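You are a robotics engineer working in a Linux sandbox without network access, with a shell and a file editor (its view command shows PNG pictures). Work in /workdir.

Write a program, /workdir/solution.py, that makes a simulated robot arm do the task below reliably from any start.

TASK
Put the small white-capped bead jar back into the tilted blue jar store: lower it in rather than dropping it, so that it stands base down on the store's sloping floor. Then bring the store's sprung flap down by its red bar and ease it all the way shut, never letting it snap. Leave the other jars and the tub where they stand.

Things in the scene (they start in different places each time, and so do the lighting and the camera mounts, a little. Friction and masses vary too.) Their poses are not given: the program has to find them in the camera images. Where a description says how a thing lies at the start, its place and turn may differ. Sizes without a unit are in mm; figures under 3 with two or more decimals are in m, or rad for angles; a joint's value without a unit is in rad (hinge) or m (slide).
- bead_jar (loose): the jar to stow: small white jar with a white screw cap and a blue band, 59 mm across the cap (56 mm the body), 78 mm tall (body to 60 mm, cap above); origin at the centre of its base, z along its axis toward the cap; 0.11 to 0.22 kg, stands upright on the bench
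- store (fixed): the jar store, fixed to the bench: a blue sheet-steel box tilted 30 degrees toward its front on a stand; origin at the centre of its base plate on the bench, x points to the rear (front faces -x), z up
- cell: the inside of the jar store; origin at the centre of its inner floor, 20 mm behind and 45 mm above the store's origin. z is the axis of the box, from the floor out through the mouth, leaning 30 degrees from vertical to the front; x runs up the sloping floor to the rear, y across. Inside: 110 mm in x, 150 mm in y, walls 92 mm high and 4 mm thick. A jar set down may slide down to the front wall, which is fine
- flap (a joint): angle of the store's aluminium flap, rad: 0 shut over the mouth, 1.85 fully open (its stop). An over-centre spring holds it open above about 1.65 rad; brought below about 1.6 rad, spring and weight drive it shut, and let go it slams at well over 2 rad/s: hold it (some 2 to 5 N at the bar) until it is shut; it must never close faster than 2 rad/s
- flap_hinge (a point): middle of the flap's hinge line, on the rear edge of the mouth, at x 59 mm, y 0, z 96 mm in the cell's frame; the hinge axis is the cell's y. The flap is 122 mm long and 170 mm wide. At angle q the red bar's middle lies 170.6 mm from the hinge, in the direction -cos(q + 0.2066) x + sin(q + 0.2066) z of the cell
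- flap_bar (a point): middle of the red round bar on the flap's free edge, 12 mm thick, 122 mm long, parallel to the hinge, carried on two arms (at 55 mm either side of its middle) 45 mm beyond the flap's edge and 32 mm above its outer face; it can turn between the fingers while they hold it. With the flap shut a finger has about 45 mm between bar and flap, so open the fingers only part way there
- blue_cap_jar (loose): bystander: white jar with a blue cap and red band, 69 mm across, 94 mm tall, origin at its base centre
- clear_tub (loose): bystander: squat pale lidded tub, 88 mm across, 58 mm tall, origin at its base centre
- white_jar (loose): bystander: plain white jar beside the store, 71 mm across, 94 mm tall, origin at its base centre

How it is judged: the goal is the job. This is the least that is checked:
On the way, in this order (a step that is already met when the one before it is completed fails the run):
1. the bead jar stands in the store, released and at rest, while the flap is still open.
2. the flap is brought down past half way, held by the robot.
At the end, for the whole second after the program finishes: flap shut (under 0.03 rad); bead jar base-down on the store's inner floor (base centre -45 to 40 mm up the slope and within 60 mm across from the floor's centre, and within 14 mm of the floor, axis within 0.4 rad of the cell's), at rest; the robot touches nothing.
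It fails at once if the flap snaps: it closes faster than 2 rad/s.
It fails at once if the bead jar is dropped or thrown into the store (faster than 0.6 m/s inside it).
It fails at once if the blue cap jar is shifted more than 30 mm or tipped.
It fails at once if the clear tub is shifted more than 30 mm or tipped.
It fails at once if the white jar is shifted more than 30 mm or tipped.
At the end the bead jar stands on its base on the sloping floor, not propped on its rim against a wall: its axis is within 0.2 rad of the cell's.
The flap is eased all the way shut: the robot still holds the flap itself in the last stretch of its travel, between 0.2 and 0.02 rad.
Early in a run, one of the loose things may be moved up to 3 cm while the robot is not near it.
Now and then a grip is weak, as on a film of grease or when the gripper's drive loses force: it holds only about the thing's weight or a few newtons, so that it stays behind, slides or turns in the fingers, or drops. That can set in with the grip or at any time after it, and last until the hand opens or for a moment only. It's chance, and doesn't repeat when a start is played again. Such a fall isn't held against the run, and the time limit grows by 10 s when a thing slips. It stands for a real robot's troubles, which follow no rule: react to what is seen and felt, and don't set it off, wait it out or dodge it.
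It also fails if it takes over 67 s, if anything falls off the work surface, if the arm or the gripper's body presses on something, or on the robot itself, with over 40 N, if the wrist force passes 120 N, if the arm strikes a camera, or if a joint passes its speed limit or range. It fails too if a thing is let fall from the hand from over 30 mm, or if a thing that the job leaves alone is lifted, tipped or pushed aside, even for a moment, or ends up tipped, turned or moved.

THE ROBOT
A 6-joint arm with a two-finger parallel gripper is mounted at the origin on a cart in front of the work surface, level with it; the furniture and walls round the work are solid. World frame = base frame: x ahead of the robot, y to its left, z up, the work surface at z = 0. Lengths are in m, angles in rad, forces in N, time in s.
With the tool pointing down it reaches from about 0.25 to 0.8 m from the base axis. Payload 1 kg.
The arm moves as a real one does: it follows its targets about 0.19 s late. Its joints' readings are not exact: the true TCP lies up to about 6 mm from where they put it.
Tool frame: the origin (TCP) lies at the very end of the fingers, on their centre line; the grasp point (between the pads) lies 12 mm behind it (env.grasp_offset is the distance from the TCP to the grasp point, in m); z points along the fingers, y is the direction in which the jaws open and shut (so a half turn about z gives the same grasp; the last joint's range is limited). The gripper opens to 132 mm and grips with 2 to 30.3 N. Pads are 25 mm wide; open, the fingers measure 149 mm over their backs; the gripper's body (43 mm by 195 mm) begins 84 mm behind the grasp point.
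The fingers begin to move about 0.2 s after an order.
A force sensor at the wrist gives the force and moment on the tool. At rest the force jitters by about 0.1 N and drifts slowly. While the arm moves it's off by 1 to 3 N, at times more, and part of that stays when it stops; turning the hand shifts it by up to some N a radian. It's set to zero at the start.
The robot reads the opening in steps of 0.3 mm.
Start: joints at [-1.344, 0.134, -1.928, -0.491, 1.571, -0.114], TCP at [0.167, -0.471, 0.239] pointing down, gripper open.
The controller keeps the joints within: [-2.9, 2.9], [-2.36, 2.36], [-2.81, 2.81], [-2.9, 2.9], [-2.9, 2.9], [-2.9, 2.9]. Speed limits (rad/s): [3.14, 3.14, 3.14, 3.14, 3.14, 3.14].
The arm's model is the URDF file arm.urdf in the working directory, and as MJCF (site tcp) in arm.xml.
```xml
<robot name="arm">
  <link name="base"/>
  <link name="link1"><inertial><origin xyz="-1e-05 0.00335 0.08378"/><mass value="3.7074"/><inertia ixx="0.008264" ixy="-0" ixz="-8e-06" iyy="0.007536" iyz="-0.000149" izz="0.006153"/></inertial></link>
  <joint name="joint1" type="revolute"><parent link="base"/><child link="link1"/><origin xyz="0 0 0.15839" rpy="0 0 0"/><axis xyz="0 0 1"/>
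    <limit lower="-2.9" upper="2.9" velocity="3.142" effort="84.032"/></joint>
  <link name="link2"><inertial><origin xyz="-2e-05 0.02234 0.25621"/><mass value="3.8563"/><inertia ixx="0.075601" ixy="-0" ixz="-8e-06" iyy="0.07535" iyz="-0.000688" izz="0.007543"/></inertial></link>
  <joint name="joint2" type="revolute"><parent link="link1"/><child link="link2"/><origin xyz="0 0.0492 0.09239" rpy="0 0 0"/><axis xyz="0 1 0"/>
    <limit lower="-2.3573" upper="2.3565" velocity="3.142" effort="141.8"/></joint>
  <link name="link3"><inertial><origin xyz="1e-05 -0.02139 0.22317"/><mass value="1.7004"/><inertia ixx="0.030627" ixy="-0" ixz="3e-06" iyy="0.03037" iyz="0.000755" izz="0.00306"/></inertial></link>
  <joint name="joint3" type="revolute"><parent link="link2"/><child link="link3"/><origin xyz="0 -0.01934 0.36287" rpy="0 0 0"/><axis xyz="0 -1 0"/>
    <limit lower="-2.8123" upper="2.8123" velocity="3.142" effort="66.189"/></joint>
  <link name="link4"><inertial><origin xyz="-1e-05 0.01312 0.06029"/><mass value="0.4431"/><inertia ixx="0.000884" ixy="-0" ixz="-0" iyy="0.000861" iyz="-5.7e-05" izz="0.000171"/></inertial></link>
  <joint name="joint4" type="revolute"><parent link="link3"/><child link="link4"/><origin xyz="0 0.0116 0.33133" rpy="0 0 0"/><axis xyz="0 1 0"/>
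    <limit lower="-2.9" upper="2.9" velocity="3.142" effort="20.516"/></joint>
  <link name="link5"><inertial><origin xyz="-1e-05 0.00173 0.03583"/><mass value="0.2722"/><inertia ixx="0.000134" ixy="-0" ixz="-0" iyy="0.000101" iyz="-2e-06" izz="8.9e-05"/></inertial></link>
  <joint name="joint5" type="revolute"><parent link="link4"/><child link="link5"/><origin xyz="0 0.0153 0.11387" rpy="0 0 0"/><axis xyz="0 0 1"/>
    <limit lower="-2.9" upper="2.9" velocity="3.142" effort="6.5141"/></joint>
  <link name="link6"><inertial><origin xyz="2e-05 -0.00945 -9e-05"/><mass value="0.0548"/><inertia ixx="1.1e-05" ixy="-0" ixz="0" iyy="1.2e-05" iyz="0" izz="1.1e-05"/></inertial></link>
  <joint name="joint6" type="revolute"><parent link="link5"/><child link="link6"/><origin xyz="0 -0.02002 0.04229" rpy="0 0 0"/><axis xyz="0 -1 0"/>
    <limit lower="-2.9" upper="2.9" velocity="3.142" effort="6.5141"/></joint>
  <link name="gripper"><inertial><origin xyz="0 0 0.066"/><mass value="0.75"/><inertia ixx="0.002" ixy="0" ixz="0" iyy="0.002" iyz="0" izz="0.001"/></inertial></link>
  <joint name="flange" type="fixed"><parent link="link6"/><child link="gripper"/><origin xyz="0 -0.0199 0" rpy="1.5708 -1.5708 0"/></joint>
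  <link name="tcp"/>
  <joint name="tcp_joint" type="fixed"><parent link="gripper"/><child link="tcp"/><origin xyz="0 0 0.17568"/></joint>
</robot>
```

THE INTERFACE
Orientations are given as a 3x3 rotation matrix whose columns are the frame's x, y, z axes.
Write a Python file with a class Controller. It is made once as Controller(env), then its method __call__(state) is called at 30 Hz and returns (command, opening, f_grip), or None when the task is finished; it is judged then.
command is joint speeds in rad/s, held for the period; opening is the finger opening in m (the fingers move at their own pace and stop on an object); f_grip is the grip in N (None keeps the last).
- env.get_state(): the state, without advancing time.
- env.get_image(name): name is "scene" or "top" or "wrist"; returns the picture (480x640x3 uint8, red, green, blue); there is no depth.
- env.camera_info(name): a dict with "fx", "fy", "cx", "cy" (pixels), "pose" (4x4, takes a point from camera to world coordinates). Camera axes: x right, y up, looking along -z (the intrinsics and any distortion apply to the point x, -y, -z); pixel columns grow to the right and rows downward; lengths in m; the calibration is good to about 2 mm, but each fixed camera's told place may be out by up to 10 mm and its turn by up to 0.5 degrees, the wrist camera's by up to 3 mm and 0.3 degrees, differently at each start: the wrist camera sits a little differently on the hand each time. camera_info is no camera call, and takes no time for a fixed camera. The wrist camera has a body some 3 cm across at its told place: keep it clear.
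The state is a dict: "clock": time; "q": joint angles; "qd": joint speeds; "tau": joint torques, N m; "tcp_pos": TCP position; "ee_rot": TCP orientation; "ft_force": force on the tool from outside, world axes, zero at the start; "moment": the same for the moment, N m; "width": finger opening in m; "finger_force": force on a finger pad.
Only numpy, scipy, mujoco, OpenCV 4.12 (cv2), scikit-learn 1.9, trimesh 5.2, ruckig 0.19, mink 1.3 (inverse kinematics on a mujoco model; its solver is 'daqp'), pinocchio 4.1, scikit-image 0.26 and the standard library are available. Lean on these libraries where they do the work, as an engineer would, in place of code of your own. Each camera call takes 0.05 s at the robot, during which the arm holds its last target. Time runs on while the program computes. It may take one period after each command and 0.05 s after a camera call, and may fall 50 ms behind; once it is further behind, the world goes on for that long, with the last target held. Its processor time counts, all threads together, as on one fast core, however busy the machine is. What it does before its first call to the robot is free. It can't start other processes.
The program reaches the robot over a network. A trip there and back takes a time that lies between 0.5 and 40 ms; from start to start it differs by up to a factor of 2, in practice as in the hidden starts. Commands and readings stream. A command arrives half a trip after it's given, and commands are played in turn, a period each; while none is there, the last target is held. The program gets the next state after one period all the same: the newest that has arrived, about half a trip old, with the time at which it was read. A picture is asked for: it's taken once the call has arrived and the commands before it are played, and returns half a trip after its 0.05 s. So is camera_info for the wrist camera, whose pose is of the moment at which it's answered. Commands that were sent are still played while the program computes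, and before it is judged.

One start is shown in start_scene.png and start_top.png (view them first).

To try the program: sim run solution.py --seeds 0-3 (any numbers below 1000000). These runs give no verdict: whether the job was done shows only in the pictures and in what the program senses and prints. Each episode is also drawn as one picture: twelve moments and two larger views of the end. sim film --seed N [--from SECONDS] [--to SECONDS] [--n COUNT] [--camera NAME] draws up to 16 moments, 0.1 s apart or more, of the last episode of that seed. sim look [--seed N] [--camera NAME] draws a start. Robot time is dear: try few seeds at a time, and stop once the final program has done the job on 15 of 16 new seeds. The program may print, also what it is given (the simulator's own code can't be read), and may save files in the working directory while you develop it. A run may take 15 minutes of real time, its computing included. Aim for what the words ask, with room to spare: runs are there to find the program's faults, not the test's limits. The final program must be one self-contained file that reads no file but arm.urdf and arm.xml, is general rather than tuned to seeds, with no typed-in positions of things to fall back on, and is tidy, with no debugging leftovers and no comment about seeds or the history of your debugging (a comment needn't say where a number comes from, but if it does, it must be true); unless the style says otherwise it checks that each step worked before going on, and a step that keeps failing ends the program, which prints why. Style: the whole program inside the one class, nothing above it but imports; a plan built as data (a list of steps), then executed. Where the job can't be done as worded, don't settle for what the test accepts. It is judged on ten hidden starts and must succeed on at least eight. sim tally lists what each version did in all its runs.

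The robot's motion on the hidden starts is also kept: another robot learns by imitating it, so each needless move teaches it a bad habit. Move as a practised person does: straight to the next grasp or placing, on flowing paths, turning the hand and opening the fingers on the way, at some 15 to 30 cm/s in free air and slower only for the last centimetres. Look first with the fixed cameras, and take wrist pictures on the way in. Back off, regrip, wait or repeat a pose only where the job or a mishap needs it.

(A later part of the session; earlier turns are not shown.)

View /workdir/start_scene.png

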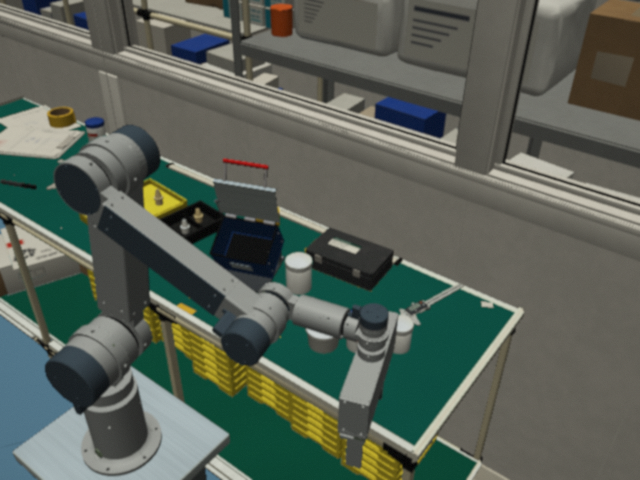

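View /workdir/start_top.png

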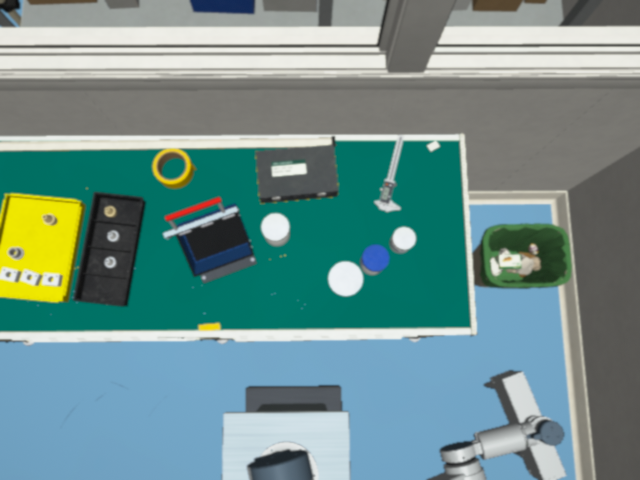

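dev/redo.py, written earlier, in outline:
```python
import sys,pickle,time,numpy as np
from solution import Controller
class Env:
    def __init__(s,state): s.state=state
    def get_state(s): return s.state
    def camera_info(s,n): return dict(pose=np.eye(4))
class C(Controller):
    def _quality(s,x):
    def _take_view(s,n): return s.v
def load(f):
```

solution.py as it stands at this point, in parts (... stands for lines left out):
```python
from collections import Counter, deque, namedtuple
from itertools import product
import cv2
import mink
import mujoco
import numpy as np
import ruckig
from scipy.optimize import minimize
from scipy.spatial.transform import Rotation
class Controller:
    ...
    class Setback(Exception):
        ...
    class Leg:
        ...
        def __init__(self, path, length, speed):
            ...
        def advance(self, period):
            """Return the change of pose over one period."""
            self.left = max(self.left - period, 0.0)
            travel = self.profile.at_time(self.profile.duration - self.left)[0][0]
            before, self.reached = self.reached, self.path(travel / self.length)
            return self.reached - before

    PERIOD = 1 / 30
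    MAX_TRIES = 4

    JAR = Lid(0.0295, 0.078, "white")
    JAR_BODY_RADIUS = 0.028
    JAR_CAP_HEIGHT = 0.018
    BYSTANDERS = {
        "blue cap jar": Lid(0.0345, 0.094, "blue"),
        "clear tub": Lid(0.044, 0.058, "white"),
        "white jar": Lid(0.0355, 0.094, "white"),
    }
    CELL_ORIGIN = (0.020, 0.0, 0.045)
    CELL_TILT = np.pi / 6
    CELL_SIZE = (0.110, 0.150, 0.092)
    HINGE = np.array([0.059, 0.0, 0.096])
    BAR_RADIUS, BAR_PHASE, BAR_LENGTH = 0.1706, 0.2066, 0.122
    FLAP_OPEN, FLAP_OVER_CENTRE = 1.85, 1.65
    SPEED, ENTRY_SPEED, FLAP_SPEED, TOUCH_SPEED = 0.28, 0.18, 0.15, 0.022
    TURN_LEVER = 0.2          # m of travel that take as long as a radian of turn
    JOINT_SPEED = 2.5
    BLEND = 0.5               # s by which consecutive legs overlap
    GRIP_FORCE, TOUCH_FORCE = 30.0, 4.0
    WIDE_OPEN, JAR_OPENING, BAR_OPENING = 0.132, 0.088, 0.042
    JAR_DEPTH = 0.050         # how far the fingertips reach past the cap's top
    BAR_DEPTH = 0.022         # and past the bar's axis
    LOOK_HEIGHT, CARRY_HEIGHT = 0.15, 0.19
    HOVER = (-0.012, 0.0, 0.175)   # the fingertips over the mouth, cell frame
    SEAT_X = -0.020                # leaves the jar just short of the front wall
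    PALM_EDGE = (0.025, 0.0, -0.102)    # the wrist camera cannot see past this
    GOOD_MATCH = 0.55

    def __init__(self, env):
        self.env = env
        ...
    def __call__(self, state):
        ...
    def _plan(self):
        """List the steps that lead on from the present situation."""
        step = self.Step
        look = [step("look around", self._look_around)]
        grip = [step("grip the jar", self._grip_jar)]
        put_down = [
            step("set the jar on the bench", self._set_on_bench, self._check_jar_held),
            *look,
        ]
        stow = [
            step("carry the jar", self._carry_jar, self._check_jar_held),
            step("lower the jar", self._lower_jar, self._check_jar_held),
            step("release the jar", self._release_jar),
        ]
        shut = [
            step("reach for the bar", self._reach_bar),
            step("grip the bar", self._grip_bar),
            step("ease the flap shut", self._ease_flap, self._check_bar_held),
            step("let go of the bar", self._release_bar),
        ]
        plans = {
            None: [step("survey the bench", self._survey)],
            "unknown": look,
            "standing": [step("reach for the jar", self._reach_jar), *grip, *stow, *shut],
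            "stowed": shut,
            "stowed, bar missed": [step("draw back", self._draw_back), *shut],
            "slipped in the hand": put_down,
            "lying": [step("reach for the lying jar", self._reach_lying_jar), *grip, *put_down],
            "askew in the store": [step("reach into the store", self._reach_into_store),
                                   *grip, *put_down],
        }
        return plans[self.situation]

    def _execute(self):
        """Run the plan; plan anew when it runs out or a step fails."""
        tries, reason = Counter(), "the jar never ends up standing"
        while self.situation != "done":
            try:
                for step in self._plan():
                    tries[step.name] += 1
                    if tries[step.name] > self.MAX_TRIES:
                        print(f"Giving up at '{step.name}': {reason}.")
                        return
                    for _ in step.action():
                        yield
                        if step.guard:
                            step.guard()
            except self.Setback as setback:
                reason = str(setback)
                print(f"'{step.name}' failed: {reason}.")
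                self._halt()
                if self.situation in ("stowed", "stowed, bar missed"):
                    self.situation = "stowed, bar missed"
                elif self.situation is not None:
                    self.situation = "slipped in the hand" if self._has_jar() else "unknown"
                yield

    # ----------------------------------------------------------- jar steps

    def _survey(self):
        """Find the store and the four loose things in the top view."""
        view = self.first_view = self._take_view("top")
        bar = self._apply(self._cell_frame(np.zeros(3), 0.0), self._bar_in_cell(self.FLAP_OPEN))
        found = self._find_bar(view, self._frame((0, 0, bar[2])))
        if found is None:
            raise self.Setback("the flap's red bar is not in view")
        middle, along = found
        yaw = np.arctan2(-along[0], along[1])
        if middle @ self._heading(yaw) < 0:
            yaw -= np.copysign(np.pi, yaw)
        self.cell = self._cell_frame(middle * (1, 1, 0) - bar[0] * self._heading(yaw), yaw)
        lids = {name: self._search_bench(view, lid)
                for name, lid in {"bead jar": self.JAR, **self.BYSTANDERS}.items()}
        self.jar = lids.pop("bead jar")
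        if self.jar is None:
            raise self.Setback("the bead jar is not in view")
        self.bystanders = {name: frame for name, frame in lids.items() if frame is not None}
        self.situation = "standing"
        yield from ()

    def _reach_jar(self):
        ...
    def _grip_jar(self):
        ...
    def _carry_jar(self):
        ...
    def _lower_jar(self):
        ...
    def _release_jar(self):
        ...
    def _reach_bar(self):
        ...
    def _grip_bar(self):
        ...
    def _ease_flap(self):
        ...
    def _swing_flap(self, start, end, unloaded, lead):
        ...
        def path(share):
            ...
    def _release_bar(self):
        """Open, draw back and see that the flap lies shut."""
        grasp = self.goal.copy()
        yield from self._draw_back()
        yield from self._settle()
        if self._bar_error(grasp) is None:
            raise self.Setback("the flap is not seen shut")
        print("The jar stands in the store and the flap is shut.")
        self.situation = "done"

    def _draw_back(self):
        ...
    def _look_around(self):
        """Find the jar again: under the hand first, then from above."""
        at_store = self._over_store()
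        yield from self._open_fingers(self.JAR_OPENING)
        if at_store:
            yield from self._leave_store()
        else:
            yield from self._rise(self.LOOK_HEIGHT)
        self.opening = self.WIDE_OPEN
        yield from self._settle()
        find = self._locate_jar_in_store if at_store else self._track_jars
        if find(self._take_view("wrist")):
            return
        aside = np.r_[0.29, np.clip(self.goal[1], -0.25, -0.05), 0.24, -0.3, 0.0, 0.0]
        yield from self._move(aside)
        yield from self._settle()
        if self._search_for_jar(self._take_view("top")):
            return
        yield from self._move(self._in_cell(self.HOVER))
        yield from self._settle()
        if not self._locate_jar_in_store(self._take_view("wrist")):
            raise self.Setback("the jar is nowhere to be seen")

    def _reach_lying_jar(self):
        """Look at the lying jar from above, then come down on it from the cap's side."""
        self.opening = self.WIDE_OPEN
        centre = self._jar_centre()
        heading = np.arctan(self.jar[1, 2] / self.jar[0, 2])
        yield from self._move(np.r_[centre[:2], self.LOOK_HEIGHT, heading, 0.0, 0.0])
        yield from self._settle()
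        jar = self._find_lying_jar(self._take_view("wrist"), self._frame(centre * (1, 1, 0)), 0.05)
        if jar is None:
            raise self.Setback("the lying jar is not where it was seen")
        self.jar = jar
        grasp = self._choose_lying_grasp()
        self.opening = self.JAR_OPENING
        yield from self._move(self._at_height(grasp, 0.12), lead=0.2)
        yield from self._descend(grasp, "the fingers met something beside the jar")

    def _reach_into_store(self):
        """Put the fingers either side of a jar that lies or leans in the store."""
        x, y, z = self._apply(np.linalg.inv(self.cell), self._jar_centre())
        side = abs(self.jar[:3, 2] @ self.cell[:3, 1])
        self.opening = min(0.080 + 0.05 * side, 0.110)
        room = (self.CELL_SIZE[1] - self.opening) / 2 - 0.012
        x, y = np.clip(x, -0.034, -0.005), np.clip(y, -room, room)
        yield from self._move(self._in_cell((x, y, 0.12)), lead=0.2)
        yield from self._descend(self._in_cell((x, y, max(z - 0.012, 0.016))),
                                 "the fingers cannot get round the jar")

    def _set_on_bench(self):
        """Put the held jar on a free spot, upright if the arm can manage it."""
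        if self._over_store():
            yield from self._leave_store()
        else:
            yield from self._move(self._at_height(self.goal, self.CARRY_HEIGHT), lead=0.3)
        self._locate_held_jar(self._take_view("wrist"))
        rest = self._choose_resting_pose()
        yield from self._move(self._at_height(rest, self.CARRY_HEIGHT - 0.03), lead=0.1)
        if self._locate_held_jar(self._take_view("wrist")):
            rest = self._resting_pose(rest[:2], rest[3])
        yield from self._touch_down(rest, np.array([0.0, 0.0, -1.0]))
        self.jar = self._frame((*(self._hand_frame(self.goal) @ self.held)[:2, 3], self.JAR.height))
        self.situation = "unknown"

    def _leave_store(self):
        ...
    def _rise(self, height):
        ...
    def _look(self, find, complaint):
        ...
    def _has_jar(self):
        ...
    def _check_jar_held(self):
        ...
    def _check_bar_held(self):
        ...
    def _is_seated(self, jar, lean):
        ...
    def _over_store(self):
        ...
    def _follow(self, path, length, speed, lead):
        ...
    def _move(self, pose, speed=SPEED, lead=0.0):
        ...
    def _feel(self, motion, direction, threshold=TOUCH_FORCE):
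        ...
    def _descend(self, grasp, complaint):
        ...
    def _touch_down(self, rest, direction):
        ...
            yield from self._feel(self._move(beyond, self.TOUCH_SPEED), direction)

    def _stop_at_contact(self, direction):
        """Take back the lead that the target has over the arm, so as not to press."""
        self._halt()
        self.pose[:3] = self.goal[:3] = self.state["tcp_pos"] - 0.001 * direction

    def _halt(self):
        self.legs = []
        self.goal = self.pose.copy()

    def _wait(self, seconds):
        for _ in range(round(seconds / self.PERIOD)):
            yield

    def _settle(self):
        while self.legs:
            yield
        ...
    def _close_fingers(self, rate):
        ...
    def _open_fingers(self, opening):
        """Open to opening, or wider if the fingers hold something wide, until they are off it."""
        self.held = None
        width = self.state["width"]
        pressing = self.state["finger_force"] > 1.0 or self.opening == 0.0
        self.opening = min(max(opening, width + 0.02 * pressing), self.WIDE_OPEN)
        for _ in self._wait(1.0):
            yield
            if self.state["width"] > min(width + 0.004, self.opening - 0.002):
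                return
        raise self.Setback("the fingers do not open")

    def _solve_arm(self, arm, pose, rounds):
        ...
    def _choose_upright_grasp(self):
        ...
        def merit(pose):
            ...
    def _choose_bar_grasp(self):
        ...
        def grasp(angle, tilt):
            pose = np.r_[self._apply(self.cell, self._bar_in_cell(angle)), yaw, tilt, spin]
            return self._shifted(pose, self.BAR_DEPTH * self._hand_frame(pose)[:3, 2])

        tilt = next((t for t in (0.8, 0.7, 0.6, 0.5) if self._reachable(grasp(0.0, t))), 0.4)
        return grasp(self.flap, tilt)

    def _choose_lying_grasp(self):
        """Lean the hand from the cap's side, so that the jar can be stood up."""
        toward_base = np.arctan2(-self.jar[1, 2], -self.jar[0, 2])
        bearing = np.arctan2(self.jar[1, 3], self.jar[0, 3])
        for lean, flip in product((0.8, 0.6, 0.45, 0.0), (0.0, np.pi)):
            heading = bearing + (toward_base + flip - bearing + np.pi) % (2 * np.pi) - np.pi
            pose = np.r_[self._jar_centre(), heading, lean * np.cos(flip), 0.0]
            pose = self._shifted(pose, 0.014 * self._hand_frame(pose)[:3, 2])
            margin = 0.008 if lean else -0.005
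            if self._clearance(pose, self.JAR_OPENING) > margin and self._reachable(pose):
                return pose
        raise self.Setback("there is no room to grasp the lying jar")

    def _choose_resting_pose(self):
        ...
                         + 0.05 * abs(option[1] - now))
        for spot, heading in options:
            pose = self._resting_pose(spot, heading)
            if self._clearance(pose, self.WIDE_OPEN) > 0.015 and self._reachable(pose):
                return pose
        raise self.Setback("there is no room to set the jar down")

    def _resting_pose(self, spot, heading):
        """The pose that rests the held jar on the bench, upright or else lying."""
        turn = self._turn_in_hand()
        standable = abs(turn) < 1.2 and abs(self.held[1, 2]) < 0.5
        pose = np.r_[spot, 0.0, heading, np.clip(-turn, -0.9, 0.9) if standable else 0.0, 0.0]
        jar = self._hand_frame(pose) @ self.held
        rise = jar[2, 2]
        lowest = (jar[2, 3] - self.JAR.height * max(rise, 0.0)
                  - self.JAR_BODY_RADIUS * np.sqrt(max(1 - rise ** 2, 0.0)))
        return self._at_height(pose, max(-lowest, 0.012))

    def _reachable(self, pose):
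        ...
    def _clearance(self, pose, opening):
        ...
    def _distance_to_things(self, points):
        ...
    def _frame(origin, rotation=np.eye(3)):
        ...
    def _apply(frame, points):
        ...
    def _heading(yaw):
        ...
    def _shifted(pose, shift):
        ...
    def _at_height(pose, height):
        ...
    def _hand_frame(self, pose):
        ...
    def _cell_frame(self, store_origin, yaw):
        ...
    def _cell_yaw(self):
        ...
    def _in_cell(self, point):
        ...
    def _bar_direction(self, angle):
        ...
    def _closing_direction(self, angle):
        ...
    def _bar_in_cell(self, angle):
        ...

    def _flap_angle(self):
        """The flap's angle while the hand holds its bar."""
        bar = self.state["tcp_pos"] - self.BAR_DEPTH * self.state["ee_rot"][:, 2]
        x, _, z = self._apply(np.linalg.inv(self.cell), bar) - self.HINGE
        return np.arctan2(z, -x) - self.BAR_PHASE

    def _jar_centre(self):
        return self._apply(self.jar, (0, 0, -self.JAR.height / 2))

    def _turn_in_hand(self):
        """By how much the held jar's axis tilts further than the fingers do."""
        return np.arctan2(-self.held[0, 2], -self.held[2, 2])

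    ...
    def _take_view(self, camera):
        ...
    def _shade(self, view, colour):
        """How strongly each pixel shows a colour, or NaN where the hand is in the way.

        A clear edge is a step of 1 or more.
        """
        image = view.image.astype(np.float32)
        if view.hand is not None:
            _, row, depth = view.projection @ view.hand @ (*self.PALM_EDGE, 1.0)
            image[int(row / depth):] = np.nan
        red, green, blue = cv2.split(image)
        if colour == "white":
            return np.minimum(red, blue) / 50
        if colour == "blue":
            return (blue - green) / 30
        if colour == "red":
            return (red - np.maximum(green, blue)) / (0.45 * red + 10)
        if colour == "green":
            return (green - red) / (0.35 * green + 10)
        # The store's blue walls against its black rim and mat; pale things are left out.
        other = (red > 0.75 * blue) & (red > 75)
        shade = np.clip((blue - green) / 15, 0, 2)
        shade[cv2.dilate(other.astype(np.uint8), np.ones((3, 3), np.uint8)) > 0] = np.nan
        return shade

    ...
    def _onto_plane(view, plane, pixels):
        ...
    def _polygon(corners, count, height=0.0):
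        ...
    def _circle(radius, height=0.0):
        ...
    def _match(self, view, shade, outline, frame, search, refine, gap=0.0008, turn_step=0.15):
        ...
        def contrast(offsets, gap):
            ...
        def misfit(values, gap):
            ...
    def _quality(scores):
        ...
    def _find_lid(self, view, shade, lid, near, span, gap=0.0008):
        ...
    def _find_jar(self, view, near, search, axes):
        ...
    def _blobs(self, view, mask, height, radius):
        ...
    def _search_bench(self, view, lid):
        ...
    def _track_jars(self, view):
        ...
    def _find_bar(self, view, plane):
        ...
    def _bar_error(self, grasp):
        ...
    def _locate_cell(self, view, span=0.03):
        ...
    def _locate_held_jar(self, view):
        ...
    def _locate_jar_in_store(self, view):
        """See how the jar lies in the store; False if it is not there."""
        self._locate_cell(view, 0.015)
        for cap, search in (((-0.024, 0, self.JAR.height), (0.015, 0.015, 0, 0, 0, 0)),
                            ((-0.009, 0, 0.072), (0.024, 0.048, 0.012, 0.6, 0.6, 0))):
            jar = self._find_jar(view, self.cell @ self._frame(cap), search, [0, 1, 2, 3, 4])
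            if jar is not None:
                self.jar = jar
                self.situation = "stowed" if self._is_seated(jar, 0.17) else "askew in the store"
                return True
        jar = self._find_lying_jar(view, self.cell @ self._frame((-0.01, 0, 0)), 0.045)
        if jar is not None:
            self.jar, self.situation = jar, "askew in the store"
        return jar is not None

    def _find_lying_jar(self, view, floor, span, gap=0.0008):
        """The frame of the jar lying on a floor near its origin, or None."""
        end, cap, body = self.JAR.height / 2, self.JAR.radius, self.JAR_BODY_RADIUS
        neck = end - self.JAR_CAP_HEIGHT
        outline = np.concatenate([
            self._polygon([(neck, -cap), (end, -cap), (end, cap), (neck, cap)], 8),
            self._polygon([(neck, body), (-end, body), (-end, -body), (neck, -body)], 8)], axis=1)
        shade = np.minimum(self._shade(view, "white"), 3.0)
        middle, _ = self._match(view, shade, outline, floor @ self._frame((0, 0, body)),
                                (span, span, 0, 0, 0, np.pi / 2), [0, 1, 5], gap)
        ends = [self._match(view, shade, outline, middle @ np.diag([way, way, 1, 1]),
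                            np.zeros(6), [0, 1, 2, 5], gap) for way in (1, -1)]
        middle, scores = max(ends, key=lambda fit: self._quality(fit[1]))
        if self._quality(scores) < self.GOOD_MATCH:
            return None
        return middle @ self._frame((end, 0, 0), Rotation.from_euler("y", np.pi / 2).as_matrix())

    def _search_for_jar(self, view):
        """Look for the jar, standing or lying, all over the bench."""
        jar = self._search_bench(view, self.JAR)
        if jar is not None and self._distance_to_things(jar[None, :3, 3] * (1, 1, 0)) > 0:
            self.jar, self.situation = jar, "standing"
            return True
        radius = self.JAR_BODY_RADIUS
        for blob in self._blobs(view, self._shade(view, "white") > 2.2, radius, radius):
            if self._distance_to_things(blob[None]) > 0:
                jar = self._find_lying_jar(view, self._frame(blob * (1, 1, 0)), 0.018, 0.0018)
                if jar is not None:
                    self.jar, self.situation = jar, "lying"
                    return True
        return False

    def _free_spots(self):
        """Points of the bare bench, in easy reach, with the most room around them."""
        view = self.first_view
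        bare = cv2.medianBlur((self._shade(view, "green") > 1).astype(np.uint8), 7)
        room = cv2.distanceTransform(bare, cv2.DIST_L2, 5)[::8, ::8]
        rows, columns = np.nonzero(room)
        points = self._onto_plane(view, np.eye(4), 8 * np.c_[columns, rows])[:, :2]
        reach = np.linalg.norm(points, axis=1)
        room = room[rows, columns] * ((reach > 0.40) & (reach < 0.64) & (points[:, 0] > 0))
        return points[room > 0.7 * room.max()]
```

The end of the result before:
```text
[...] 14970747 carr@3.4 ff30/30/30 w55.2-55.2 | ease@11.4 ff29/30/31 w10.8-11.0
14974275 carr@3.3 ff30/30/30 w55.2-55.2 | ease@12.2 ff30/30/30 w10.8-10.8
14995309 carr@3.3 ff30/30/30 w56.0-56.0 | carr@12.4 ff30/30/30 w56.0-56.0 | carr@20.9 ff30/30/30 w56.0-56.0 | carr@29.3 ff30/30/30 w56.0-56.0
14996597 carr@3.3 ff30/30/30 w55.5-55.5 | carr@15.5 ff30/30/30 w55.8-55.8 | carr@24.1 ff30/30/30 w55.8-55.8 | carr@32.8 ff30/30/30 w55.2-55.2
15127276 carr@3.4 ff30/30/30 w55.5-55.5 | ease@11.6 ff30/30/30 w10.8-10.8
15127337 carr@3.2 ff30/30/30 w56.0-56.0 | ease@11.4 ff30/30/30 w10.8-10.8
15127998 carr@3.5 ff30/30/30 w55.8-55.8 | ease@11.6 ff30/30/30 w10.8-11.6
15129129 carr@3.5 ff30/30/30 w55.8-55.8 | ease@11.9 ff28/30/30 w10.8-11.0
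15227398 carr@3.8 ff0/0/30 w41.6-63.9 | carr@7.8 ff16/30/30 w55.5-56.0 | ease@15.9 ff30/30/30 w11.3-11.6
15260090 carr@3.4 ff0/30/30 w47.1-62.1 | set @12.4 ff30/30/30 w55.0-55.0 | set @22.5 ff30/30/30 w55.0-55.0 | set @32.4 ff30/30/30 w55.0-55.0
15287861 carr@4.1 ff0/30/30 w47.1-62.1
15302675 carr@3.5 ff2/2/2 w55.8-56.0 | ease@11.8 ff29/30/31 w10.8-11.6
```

```bash
cd /workdir; python - <<'E'
import pickle,numpy as np
for f,a,b in[('14807772',3.5,8),('15227398',7.6,12),('14996597',3.2,8)]:
    L=pickle.load(open(f'data/run_{f}.pkl','rb'))['log']
    print(f,' '.join('%.0f'%l['finger_force'] for l in L if a<l['clock']<b))
E
```

```text
14807772 0 0 4 28 28 28 28 22 15 14 13 13 13 13 13 14 13 13 13 13 13 13 13 13 13 13 13 13 13 13 13 13 13 13 13 13 13 13 13 13 13 13 13 13 13 13 13 13 13 13 13 13 13 28 28 28 28 28 28 28 28 28 28 28 28 28 28 28 28 28 28 28 28 28 28 28 28 28 28 28 28 28 28 28 28 28 28 28 28 28 28 28 28 28 28 28 28 28 28 28 28 28 28 28 28 28 28 28 28 28 28 28 28 28 28 28 28 28 28 28 28 28 28 28 28 28 28 28 28 28 28 28
15227398 0 0 15 30 30 30 30 30 22 18 17 16 16 16 16 16 16 16 16 16 16 16 16 16 16 16 16 16 16 16 16 16 16 16 16 16 16 16 16 16 16 16 16 16 16 16 16 16 16 16 16 16 16 16 16 30 30 30 30 30 30 30 30 30 30 30 30 30 30 30 30 30 30 30 30 30 30 30 30 30 30 30 30 30 30 30 30 30 30 30 30 30 30 30 30 30 30 30 30 30 30 30 30 30 30 30 30 30 30 30 30 30 30 30 30 30 30 30 30 30 30 30 30 30 30 30 30 30 30 30
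14996597 0 5 30 30 30 30 30 30 30 30 30 30 30 30 30 30 30 30 30 30 30 30 30 30 30 30 30 30 30 30 30 30 30 30 30 30 30 30 30 30 30 30 30 30 30 30 30 30 30 30 30 30 30 30 30 30 30 30 30 30 30 30 30 30 30 30 30 30 30 30 30 30 30 30 30 30 30 30 30 30 30 30 30 30 30 30 30 30 30 30 30 30 30 30 30 30 30 30 30 30 30 30 30 30 30 30 30 30 30 30 30 30 30 30 30 30 30 30 30 30 30 30 30 30 30 30 30 30 30 30 30 30 30 30 30 30 30 30 30 30 30
```

```bash
cd /workdir; python - <<'E'
s=open('solution.py').read()
def rep(a,b,n=1):
    global s
    assert s.count(a)>=1,a
    s=s.replace(a,b)
def between(a,b,new):
    global s
    i=s.index(a);j=s.index(b,i);s=s[:i]+new+s[j:]
rep("    MAX_TRIES = 4\n","    MAX_FAILURES, MAX_PLANS = 3, 14\n")
rep("HOVER = (-0.012, 0.0, 0.175) ","HOVER = (0.0, 0.0, 0.17)     ")
between('    def _execute(self):','    # ----------------------------------------------------------- jar steps','''    def _execute(self):
        """Run the plan; plan anew when it runs out or a step fails."""
        failures = Counter()
        for _ in range(self.MAX_PLANS):
            for step in self._plan():
                try:
                    for _ in step.action():
                        yield
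                        if step.guard:
                            step.guard()
                except self.Setback as setback:
                    print(f"'{step.name}' failed: {setback}.")
                    failures[step.name] += 1
                    if failures[step.name] == self.MAX_FAILURES:
                        print(f"Giving up: '{step.name}' keeps failing.")
                        return
                    self._take_stock()
                    yield
                    break
            if self.situation == "done":
                print("The jar stands in the store and the flap is shut.")
                return
        print(f"Giving up: after {self.MAX_PLANS} plans the jar is still {self.situation}.")

    def _take_stock(self):
        """Stop, and say what is still known after a failed step."""
        self._halt()
        if self.situation in ("stowed", "stowed, bar missed"):
            self.situation = "stowed, bar missed"
        elif self.situation is not None:
            self.situation = "slipped in the hand" if self._has_jar() else "lost"

''')
rep('"unknown": look','"lost": look')
rep('''        print("The jar stands in the store and the flap is shut.")
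        self.situation = "done"''','''        self.situation = "done"''')
rep('''        find = self._locate_jar_in_store if at_store else self._track_jars
''','''        find = self._locate_jar_in_store if at_store else self._search_for_jar
''')
rep('''        if self._over_store():
            yield from self._leave_store()
        else:
            yield from self._move(self._at_height(self.goal, self.CARRY_HEIGHT), lead=0.3)
        self._locate_held_jar(self._take_view("wrist"))
''','''        if self._over_store():
            yield from self._leave_store()
        else:
            yield from self._move(self._at_height(self.goal, self.CARRY_HEIGHT), lead=0.3)
        cap_in_view = abs(self._turn_in_hand()) < 0.7 and self._locate_held_jar(
            self._take_view("wrist"))
''')
rep('''        if self._locate_held_jar(self._take_view("wrist")):
            rest =''','''        if cap_in_view and self._locate_held_jar(self._take_view("wrist")):
            rest =''')
rep('''        self.jar = self._frame((*(self._hand_frame(self.goal) @ self.held)[:2, 3], self.JAR.height))
        self.situation = "unknown"
''','')
rep('''    def _halt(self):
        self.legs = []
''','''    def _halt(self):
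        """Drop all legs; on the way down, also drop the target's lead over the arm."""
        self.legs = []
        if self.pose[2] < self.state["tcp_pos"][2]:
            self.pose[:3] = self.state["tcp_pos"]
''')
rep('''"""Take back the lead that the target has over the arm, so as not to press."""''','''"""Stop just short of where the arm is now, so as not to press."""''')
rep('''        pressing = self.state["finger_force"] > 1.0 or self.opening == 0.0
        self.opening = min(max(opening, width + 0.02 * pressing), self.WIDE_OPEN)
''','''        self.opening = np.clip(width + 0.01, opening, self.WIDE_OPEN)
''')
rep('''"""Open to opening, or wider if the fingers hold something wide, until they are off it."""''','''"""Open to at least opening, and wait until the pads are off what they held."""''')
rep('''        grasp = self._choose_lying_grasp()
''','''        grasp = self._choose_lying_grasp(jar, (0.8, 0.6, 0.45), 0.008)
        if grasp is None:
            grasp = self._choose_lying_grasp(jar, (0.0,), -0.005)
        if grasp is None:
            raise self.Setback("there is no room to grasp the lying jar")
''')
between('    def _choose_lying_grasp(self):','    def _resting_pose','''    def _choose_lying_grasp(self, jar, leans, margin):
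        """The first grasp that fits with the hand leaning in from the cap's side, or None."""
        toward_base = np.arctan2(-jar[1, 2], -jar[0, 2])
        bearing = np.arctan2(jar[1, 3], jar[0, 3])
        offsets = (toward_base - bearing + np.array([np.pi, 0.0])) % (2 * np.pi) - np.pi
        ways = sorted(zip(offsets, (1, -1)), key=lambda way: abs(way[0]))
        for lean, (offset, sign) in product(leans, ways):
            pose = np.r_[self._jar_centre(jar), bearing + offset, sign * lean, 0.0]
            pose = self._shifted(pose, 0.014 * self._hand_frame(pose)[:3, 2])
            if self._clearance(pose, self.JAR_OPENING) > margin and self._reachable(pose):
                return pose
        return None

    def _choose_resting_pose(self):
        """The nearest free spot and heading from which the jar can be taken on further."""
        now = self.goal[3] + self.goal[5]
        options = sorted(product(self._free_spots(), np.linspace(-2.4, 2.4, 13)),
                         key=lambda option: np.linalg.norm(option[0] - self.goal[:2])
                         + 0.05 * abs(option[1] - now))
        for spot, heading in options:
            pose = self._resting_pose(spot, heading)
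            if self._clearance(pose, self.WIDE_OPEN) > 0.015 and self._reachable(pose):
                jar = self._hand_frame(pose) @ self.held
                if jar[2, 2] > 0.9 or self._choose_lying_grasp(jar, (0.8,), 0.03) is not None:
                    return pose
        raise self.Setback("there is no room to set the jar down")

''')
rep("self._jar_centre()","self._jar_centre(self.jar)")
rep('''    def _jar_centre(self):
        return self._apply(self.jar,''','''    def _jar_centre(self, jar):
        return self._apply(jar,''')
rep('''            return (green - red) / (0.35 * green + 10)''','''            return (np.minimum(green, blue) - red) / (0.35 * green + 10)''')
rep('colour == "green"','colour == "bench"')
between('    def _find_lying_jar','NOTHING' if 0 else '    def _free_spots','''    def _find_lying_jar(self, view, floor, span, gap=0.0008):
        """The frame and score of the best lying jar near the origin of a floor's frame."""
        end, cap, body = self.JAR.height / 2, self.JAR.radius, self.JAR_BODY_RADIUS
        shade = np.minimum(self._shade(view, "white"), 3.0)
        side = (cap + body) / 2
        box = self._polygon([(end, side), (-end, side), (-end, -side), (end, -side), (end, side)], 12)
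        middle, scores = self._match(view, shade, box, floor @ self._frame((0, 0, body)),
                                     (span, span, 0, 0, 0, np.pi / 2), [0, 1, 5], gap)
        # The cap's end is the wider one.
        near, far = end - self.JAR_CAP_HEIGHT + 0.002, end - 0.004
        flanks = np.concatenate([self._polygon(line, 8) for line in (
            [(far, cap), (near, cap)], [(near, -cap), (far, -cap)],
            [(-near, body), (-far, body)], [(-far, -body), (-near, -body)])], axis=1)
        ways = [middle @ np.diag([way, way, 1, 1]) for way in (1, -1)]
        middle = max(ways, key=lambda way: self._quality(
            self._match(view, shade, flanks, way, np.zeros(6), [1, 2], gap / 2)[1]))
        cap_up = Rotation.from_euler("y", np.pi / 2).as_matrix()
        return middle @ self._frame((end, 0, 0), cap_up), self._quality(scores)

    def _search_for_jar(self, view):
        """Look for the jar, standing or lying, on all of the bench that is in view."""
        gap = 0.0018 if view.hand is None else 0.0008
        shade, radius = self._shade(view, "white"), self.JAR_BODY_RADIUS
        places = [blob * (1, 1, 0) for blob in self._blobs(view, shade > 2.2, 2 * radius, radius)]
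        places = [p for p in places if self._on_bench(p) and self._distance_to_things(p[None]) > 0]
        fits = [(*self._find_lid(view, shade, self.JAR, p, 0.03, gap), "standing") for p in places]
        fits = [fit for fit in fits if fit[1] > 0.88 and self._distance_to_things(
            fit[0][None, :3, 3] * (1, 1, 0)) > 0.01]
        fits = fits or [(*self._find_lying_jar(view, self._frame(p), 0.021, gap), "lying")
                        for p in places]
        jar, score, situation = max(fits, key=lambda fit: fit[1], default=(None, 0.0, None))
        if score > 0.65:
            self.jar, self.situation = jar, situation
        return score > 0.65

    def _bare_bench(self):
        """A mask of the bench's bare top in the first view."""
        return cv2.medianBlur((self._shade(self.first_view, "bench") > 1).astype(np.uint8), 7)

    def _on_bench(self, point):
        u, v, depth = self.first_view.projection @ (*point, 1.0)
        contours = cv2.findContours(self._bare_bench(), cv2.RETR_EXTERNAL, cv2.CHAIN_APPROX_SIMPLE)[0]
        top = cv2.convexHull(max(contours, key=cv2.contourArea))
        return cv2.pointPolygonTest(top, (u / depth, v / depth), False) > 0

''')
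rep('''        view = self.first_view
        bare = cv2.medianBlur((self._shade(view, "green") > 1).astype(np.uint8), 7)
        room = cv2.distanceTransform(bare, cv2.DIST_L2, 5)[::8, ::8]
''','''        room = cv2.distanceTransform(self._bare_bench(), cv2.DIST_L2, 5)[::8, ::8]
''')
rep("points = self._onto_plane(view, np.eye(4),","points = self._onto_plane(self.first_view, np.eye(4),")
rep('''        jar = self._find_lying_jar(self._take_view("wrist"), self._frame(centre * (1, 1, 0)), 0.05)
        if jar is None:
''','''        floor = self._frame(centre * (1, 1, 0))
        jar, score = self._find_lying_jar(self._take_view("wrist"), floor, 0.045)
        if score < self.GOOD_MATCH:
''')
rep('''        jar = self._find_lying_jar(view, self.cell @ self._frame((-0.01, 0, 0)), 0.045)
        if jar is not None:
            self.jar, self.situation = jar, "askew in the store"
        return jar is not None
''','''        jar, score = self._find_lying_jar(view, self.cell @ self._frame((-0.01, 0, 0)), 0.045)
        if score > 0.45:
            self.jar, self.situation = jar, "askew in the store"
        return score > 0.45
''')
open('solution.py','w').write(s)
E
cat > dev/redo2.py <<'E'
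import sys;sys.path.insert(0,'dev')
from redo import *
class V(C):
    def _match(s,*a,**k):
        r=super()._match(*a,**k)
        if len(r[1])==32: print('        flank %.2f'%s._quality(r[1]))
        return r
    def _find_lid(s,*a,**k):
        r=super()._find_lid(*a,**k)
        if s.loud: print('        lid',r[0][:2,3],'%.2f'%r[1])
        return r
    def _find_lying_jar(s,*a,**k):
        r=super()._find_lying_jar(*a,**k);print('        lying',s._jar_centre(r[0]),r[0][:3,2],'%.2f'%r[1]);return r
for f in sys.argv[1:]:
    d=pickle.load(open(f,'rb'));c=V(Env(d['log'][0]));setpic(c,d['pics'][0]);c.loud=False;list(c._survey());c.loud=True;print(f)
    for i,p in enumerate(d['pics'][:14]):
        if p['tag'] in('look around','reach for the lying jar'):
            setpic(c,p);t=time.process_time();r=c._search_for_jar(c.v);print(i,p['name'],p['tag'],r,r and c.situation,'%.0fms'%(1e3*(time.process_time()-t)))
E
OMP_NUM_THREADS=1 python dev/redo2.py data/run_15260090.pkl data/run_15287861.pkl data/run_15227398.pkl data/run_14996597.pkl
```

```text
data/run_15260090.pkl
        lid [ 0.546 -0.048] 0.39
        lid [0.396 0.161] 0.20
        flank 0.45
        flank 0.73
        lying [ 0.538 -0.051  0.028] [-0.007  1.     0.   ] 0.58
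        flank 0.29
        flank 0.37
        lying [0.348 0.185 0.028] [-0.034  0.999  0.   ] 0.35
2 wrist look around False False 79ms
        lid [ 0.536 -0.062] 0.78
        lid [0.776 0.012] 0.40
        lid [ 0.756 -0.026] 0.37
        lid [ 0.536 -0.062] 0.78
        flank 0.22
        flank 0.23
        lying [ 0.552 -0.062  0.028] [-1.     0.031  0.   ] 0.41
        flank 0.32
        flank 0.32
        lying [0.792 0.007 0.028] [-0.087  0.996  0.   ] 0.32
        flank 0.30
        flank 0.30
        lying [ 0.771 -0.015  0.028] [-0.074  0.997  0.   ] 0.31
        flank 0.65
        flank 0.86
        lying [ 0.544 -0.051  0.028] [0.021 1.    0.   ] 0.83
3 top look around True lying 147ms
        lid [ 0.375 -0.161] 0.28
        lid [ 0.549 -0.069] 0.37
        flank 0.33
        flank 0.53
        lying [ 0.35  -0.157  0.028] [-0.002  1.     0.   ] 0.44
        flank 0.54
        flank 0.76
        lying [ 0.548 -0.052  0.028] [-0.041  0.999  0.   ] 0.69
4 wrist reach for the lying jar True lying 77ms
        lid [ 0.374 -0.176] 0.28
        lid [ 0.526 -0.088] 0.39
        flank 0.62
        flank 0.33
        lying [ 0.35  -0.189  0.028] [-0.009  1.     0.   ] 0.51
        flank 0.48
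        flank 0.78
        lying [ 0.527 -0.071  0.028] [-0.104  0.995  0.   ] 0.69
7 wrist look around True lying 79ms
        lid [ 0.615 -0.083] 0.12
        lid [0.776 0.012] 0.40
        lid [ 0.756 -0.025] 0.37
        lid [ 0.517 -0.081] 0.78
        flank 0.22
        flank 0.25
        lying [ 0.565 -0.082  0.028] [-0.997  0.081  0.   ] 0.21
        flank 0.32
        flank 0.32
        lying [0.792 0.007 0.028] [ 0.09  -0.996  0.   ] 0.32
        flank 0.30
        flank 0.30
        lying [ 0.771 -0.015  0.028] [-0.077  0.997  0.   ] 0.31
        flank 0.79
        flank 0.88
        lying [ 0.523 -0.067  0.028] [-0.084  0.996  0.   ] 0.86
8 top look around True lying 145ms
        lid [ 0.524 -0.07 ] 0.39
        flank 0.48
        flank 0.80
        lying [ 0.527 -0.071  0.028] [-0.1    0.995  0.   ] 0.69
9 wrist reach for the lying jar True lying 48ms
        lid [ 0.374 -0.177] 0.29
        lid [ 0.53  -0.087] 0.36
        flank 0.55
        flank 0.33
        lying [ 0.35  -0.189  0.028] [-0.004  1.     0.   ] 0.51
        flank 0.46
        flank 0.90
        lying [ 0.526 -0.071  0.028] [-0.059  0.998  0.   ] 0.67
12 wrist look around True lying 73ms
        lid [ 0.615 -0.082] 0.13
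        lid [0.775 0.012] 0.41
        lid [ 0.756 -0.026] 0.37
        lid [ 0.516 -0.081] 0.78
        flank 0.40
        flank 0.41
        lying [ 0.562 -0.089  0.028] [-0.966  0.258  0.   ] 0.22
        flank 0.32
        flank 0.32
        lying [0.792 0.007 0.028] [ 0.09  -0.996  0.   ] 0.32
        flank 0.30
        flank 0.30
        lying [ 0.771 -0.015  0.028] [ 0.076 -0.997  0.   ] 0.31
        flank 0.82
        flank 0.89
        lying [ 0.522 -0.066  0.028] [-0.056  0.998  0.   ] 0.84
13 top look around True lying 144ms
data/run_15287861.pkl
        lid [0.735 0.237] 0.01
        lid [0.832 0.025] 0.12
        lid [0.742 0.016] 0.31
        lid [0.639 0.307] 0.26
        lid [0.664 0.232] 0.24
        lid [0.688 0.158] 0.25
        lid [0.503 0.011] 0.34
        flank 0.03
        flank 0.04
        lying [0.769 0.267 0.028] [-0.31   0.951  0.   ] 0.03
        flank 0.23
        flank 0.23
        lying [ 0.844 -0.01   0.028] [-0.074  0.997  0.   ] 0.21
        flank 0.20
        flank 0.18
        lying [0.755 0.037 0.028] [0.996 0.089 0.   ] 0.29
        flank 0.25
        flank 0.22
        lying [0.672 0.335 0.028] [0.95  0.313 0.   ] 0.26
        flank 0.21
        flank 0.18
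        lying [0.686 0.257 0.028] [ 0.355 -0.935  0.   ] 0.21
        flank 0.19
        flank 0.22
        lying [0.714 0.17  0.028] [-0.349  0.937  0.   ] 0.21
        flank 0.52
        flank 0.41
        lying [ 0.513 -0.012  0.028] [0.451 0.893 0.   ] 0.43
3 wrist look around False False 217ms
        lid [0.763 0.007] 0.39
        flank 0.36
        flank 0.33
        lying [0.78  0.002 0.028] [ 0.09  -0.996  0.   ] 0.33
4 top look around False False 58ms
        lid [0.725 0.263] 0.01
        lid [0.833 0.018] 0.12
        lid [0.742 0.015] 0.31
        lid [0.664 0.233] 0.24
        lid [0.688 0.16 ] 0.23
        lid [0.505 0.005] 0.34
        flank 0.20
        flank 0.20
        lying [0.701 0.255 0.028] [-0.782 -0.623  0.   ] 0.15
        flank 0.19
        flank 0.19
        lying [ 0.853 -0.007  0.028] [-0.087  0.996  0.   ] 0.20
        flank 0.21
        flank 0.20
        lying [0.755 0.037 0.028] [0.996 0.092 0.   ] 0.29
        flank 0.17
        flank 0.20
        lying [0.685 0.258 0.028] [-0.347  0.938  0.   ] 0.22
        flank 0.23
        flank 0.21
        lying [0.713 0.172 0.028] [ 0.355 -0.935  0.   ] 0.22
        flank 0.46
        flank 0.38
        lying [ 0.516 -0.018  0.028] [0.448 0.894 0.   ] 0.43
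5 wrist look around False False 183ms
        lid [0.72  0.279] 0.01
        lid [0.832 0.022] 0.11
        lid [0.742 0.016] 0.31
        lid [0.688 0.159] 0.24
        lid [0.506 0.007] 0.33
        flank 0.21
        flank 0.21
        lying [0.701 0.254 0.028] [0.796 0.605 0.   ] 0.16
        flank 0.18
        flank 0.18
        lying [ 0.853 -0.005  0.028] [ 0.088 -0.996  0.   ] 0.20
        flank 0.20
        flank 0.19
        lying [0.755 0.037 0.028] [0.996 0.094 0.   ] 0.29
        flank 0.22
        flank 0.21
        lying [0.714 0.171 0.028] [ 0.351 -0.936  0.   ] 0.22
        flank 0.38
        flank 0.55
        lying [ 0.518 -0.014  0.028] [-0.446 -0.895  0.   ] 0.42
6 wrist look around False False 153ms
        lid [0.763 0.007] 0.40
        flank 0.37
        flank 0.32
        lying [0.78  0.002 0.028] [ 0.091 -0.996  0.   ] 0.33
7 top look around False False 60ms
        lid [0.741 0.211] 0.01
        lid [0.742 0.016] 0.32
        lid [0.505 0.005] 0.33
        flank 0.03
        flank 0.03
        lying [0.707 0.237 0.028] [0.778 0.629 0.   ] 0.12
        flank 0.21
        flank 0.19
        lying [0.755 0.037 0.028] [0.996 0.09  0.   ] 0.30
        flank 0.37
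        flank 0.39
        lying [ 0.516 -0.018  0.028] [-0.447 -0.894  0.   ] 0.43
8 wrist look around False False 98ms
        lid [0.72  0.276] 0.01
        lid [0.833 0.019] 0.12
        lid [0.742 0.016] 0.32
        lid [0.688 0.159] 0.24
        lid [0.505 0.007] 0.33
        flank 0.21
        flank 0.20
        lying [0.702 0.244 0.028] [0.953 0.304 0.   ] 0.20
        flank 0.14
        flank 0.18
        lying [ 0.853 -0.004  0.028] [-0.089  0.996  0.   ] 0.21
        flank 0.20
        flank 0.21
        lying [0.755 0.037 0.028] [-0.995 -0.097  0.   ] 0.29
        flank 0.22
        flank 0.21
        lying [0.713 0.171 0.028] [ 0.355 -0.935  0.   ] 0.22
        flank 0.33
        flank 0.53
        lying [ 0.518 -0.014  0.028] [-0.447 -0.895  0.   ] 0.41
9 wrist look around False False 156ms
        lid [0.763 0.007] 0.39
        flank 0.36
        flank 0.33
        lying [0.78  0.002 0.028] [ 0.089 -0.996  0.   ] 0.33
10 top look around False False 61ms
        lid [0.73  0.248] 0.01
        lid [0.833 0.018] 0.12
        lid [0.801 0.025] 0.18
        lid [0.742 0.016] 0.32
        lid [0.505 0.005] 0.33
        flank 0.20
        flank 0.20
        lying [0.702 0.245 0.028] [-0.956 -0.295  0.   ] 0.21
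        flank 0.19
        flank 0.20
        lying [ 0.854 -0.007  0.028] [-0.089  0.996  0.   ] 0.20
        flank 0.15
        flank 0.12
        lying [0.79  0.029 0.028] [-0.04   0.999  0.   ] 0.19
        flank 0.20
        flank 0.21
        lying [0.755 0.037 0.028] [-0.995 -0.095  0.   ] 0.29
        flank 0.48
        flank 0.41
        lying [ 0.516 -0.018  0.028] [0.445 0.895 0.   ] 0.43
11 wrist look around False False 158ms
        lid [0.728 0.253] 0.01
        lid [0.742 0.016] 0.32
        lid [0.688 0.159] 0.24
        lid [0.506 0.007] 0.33
        flank 0.00
        flank 0.00
        lying [0.725 0.215 0.028] [0.948 0.317 0.   ] 0.14
        flank 0.21
        flank 0.19
        lying [0.755 0.037 0.028] [0.996 0.087 0.   ] 0.29
        flank 0.22
        flank 0.20
        lying [0.713 0.171 0.028] [ 0.353 -0.936  0.   ] 0.22
        flank 0.35
        flank 0.57
        lying [ 0.518 -0.014  0.028] [-0.448 -0.894  0.   ] 0.42
12 wrist look around False False 124ms
        lid [0.763 0.007] 0.39
        flank 0.37
        flank 0.32
        lying [0.78  0.002 0.028] [ 0.091 -0.996  0.   ] 0.33
13 top look around False False 64ms
data/run_15227398.pkl
        lid [ 0.53  -0.111] 0.98
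2 wrist look around True standing 20ms
data/run_14996597.pkl
        lid [0.462 0.132] 0.95
6 wrist look around True standing 22ms
        lid [0.466 0.133] 0.95
11 wrist look around True standing 22ms
```

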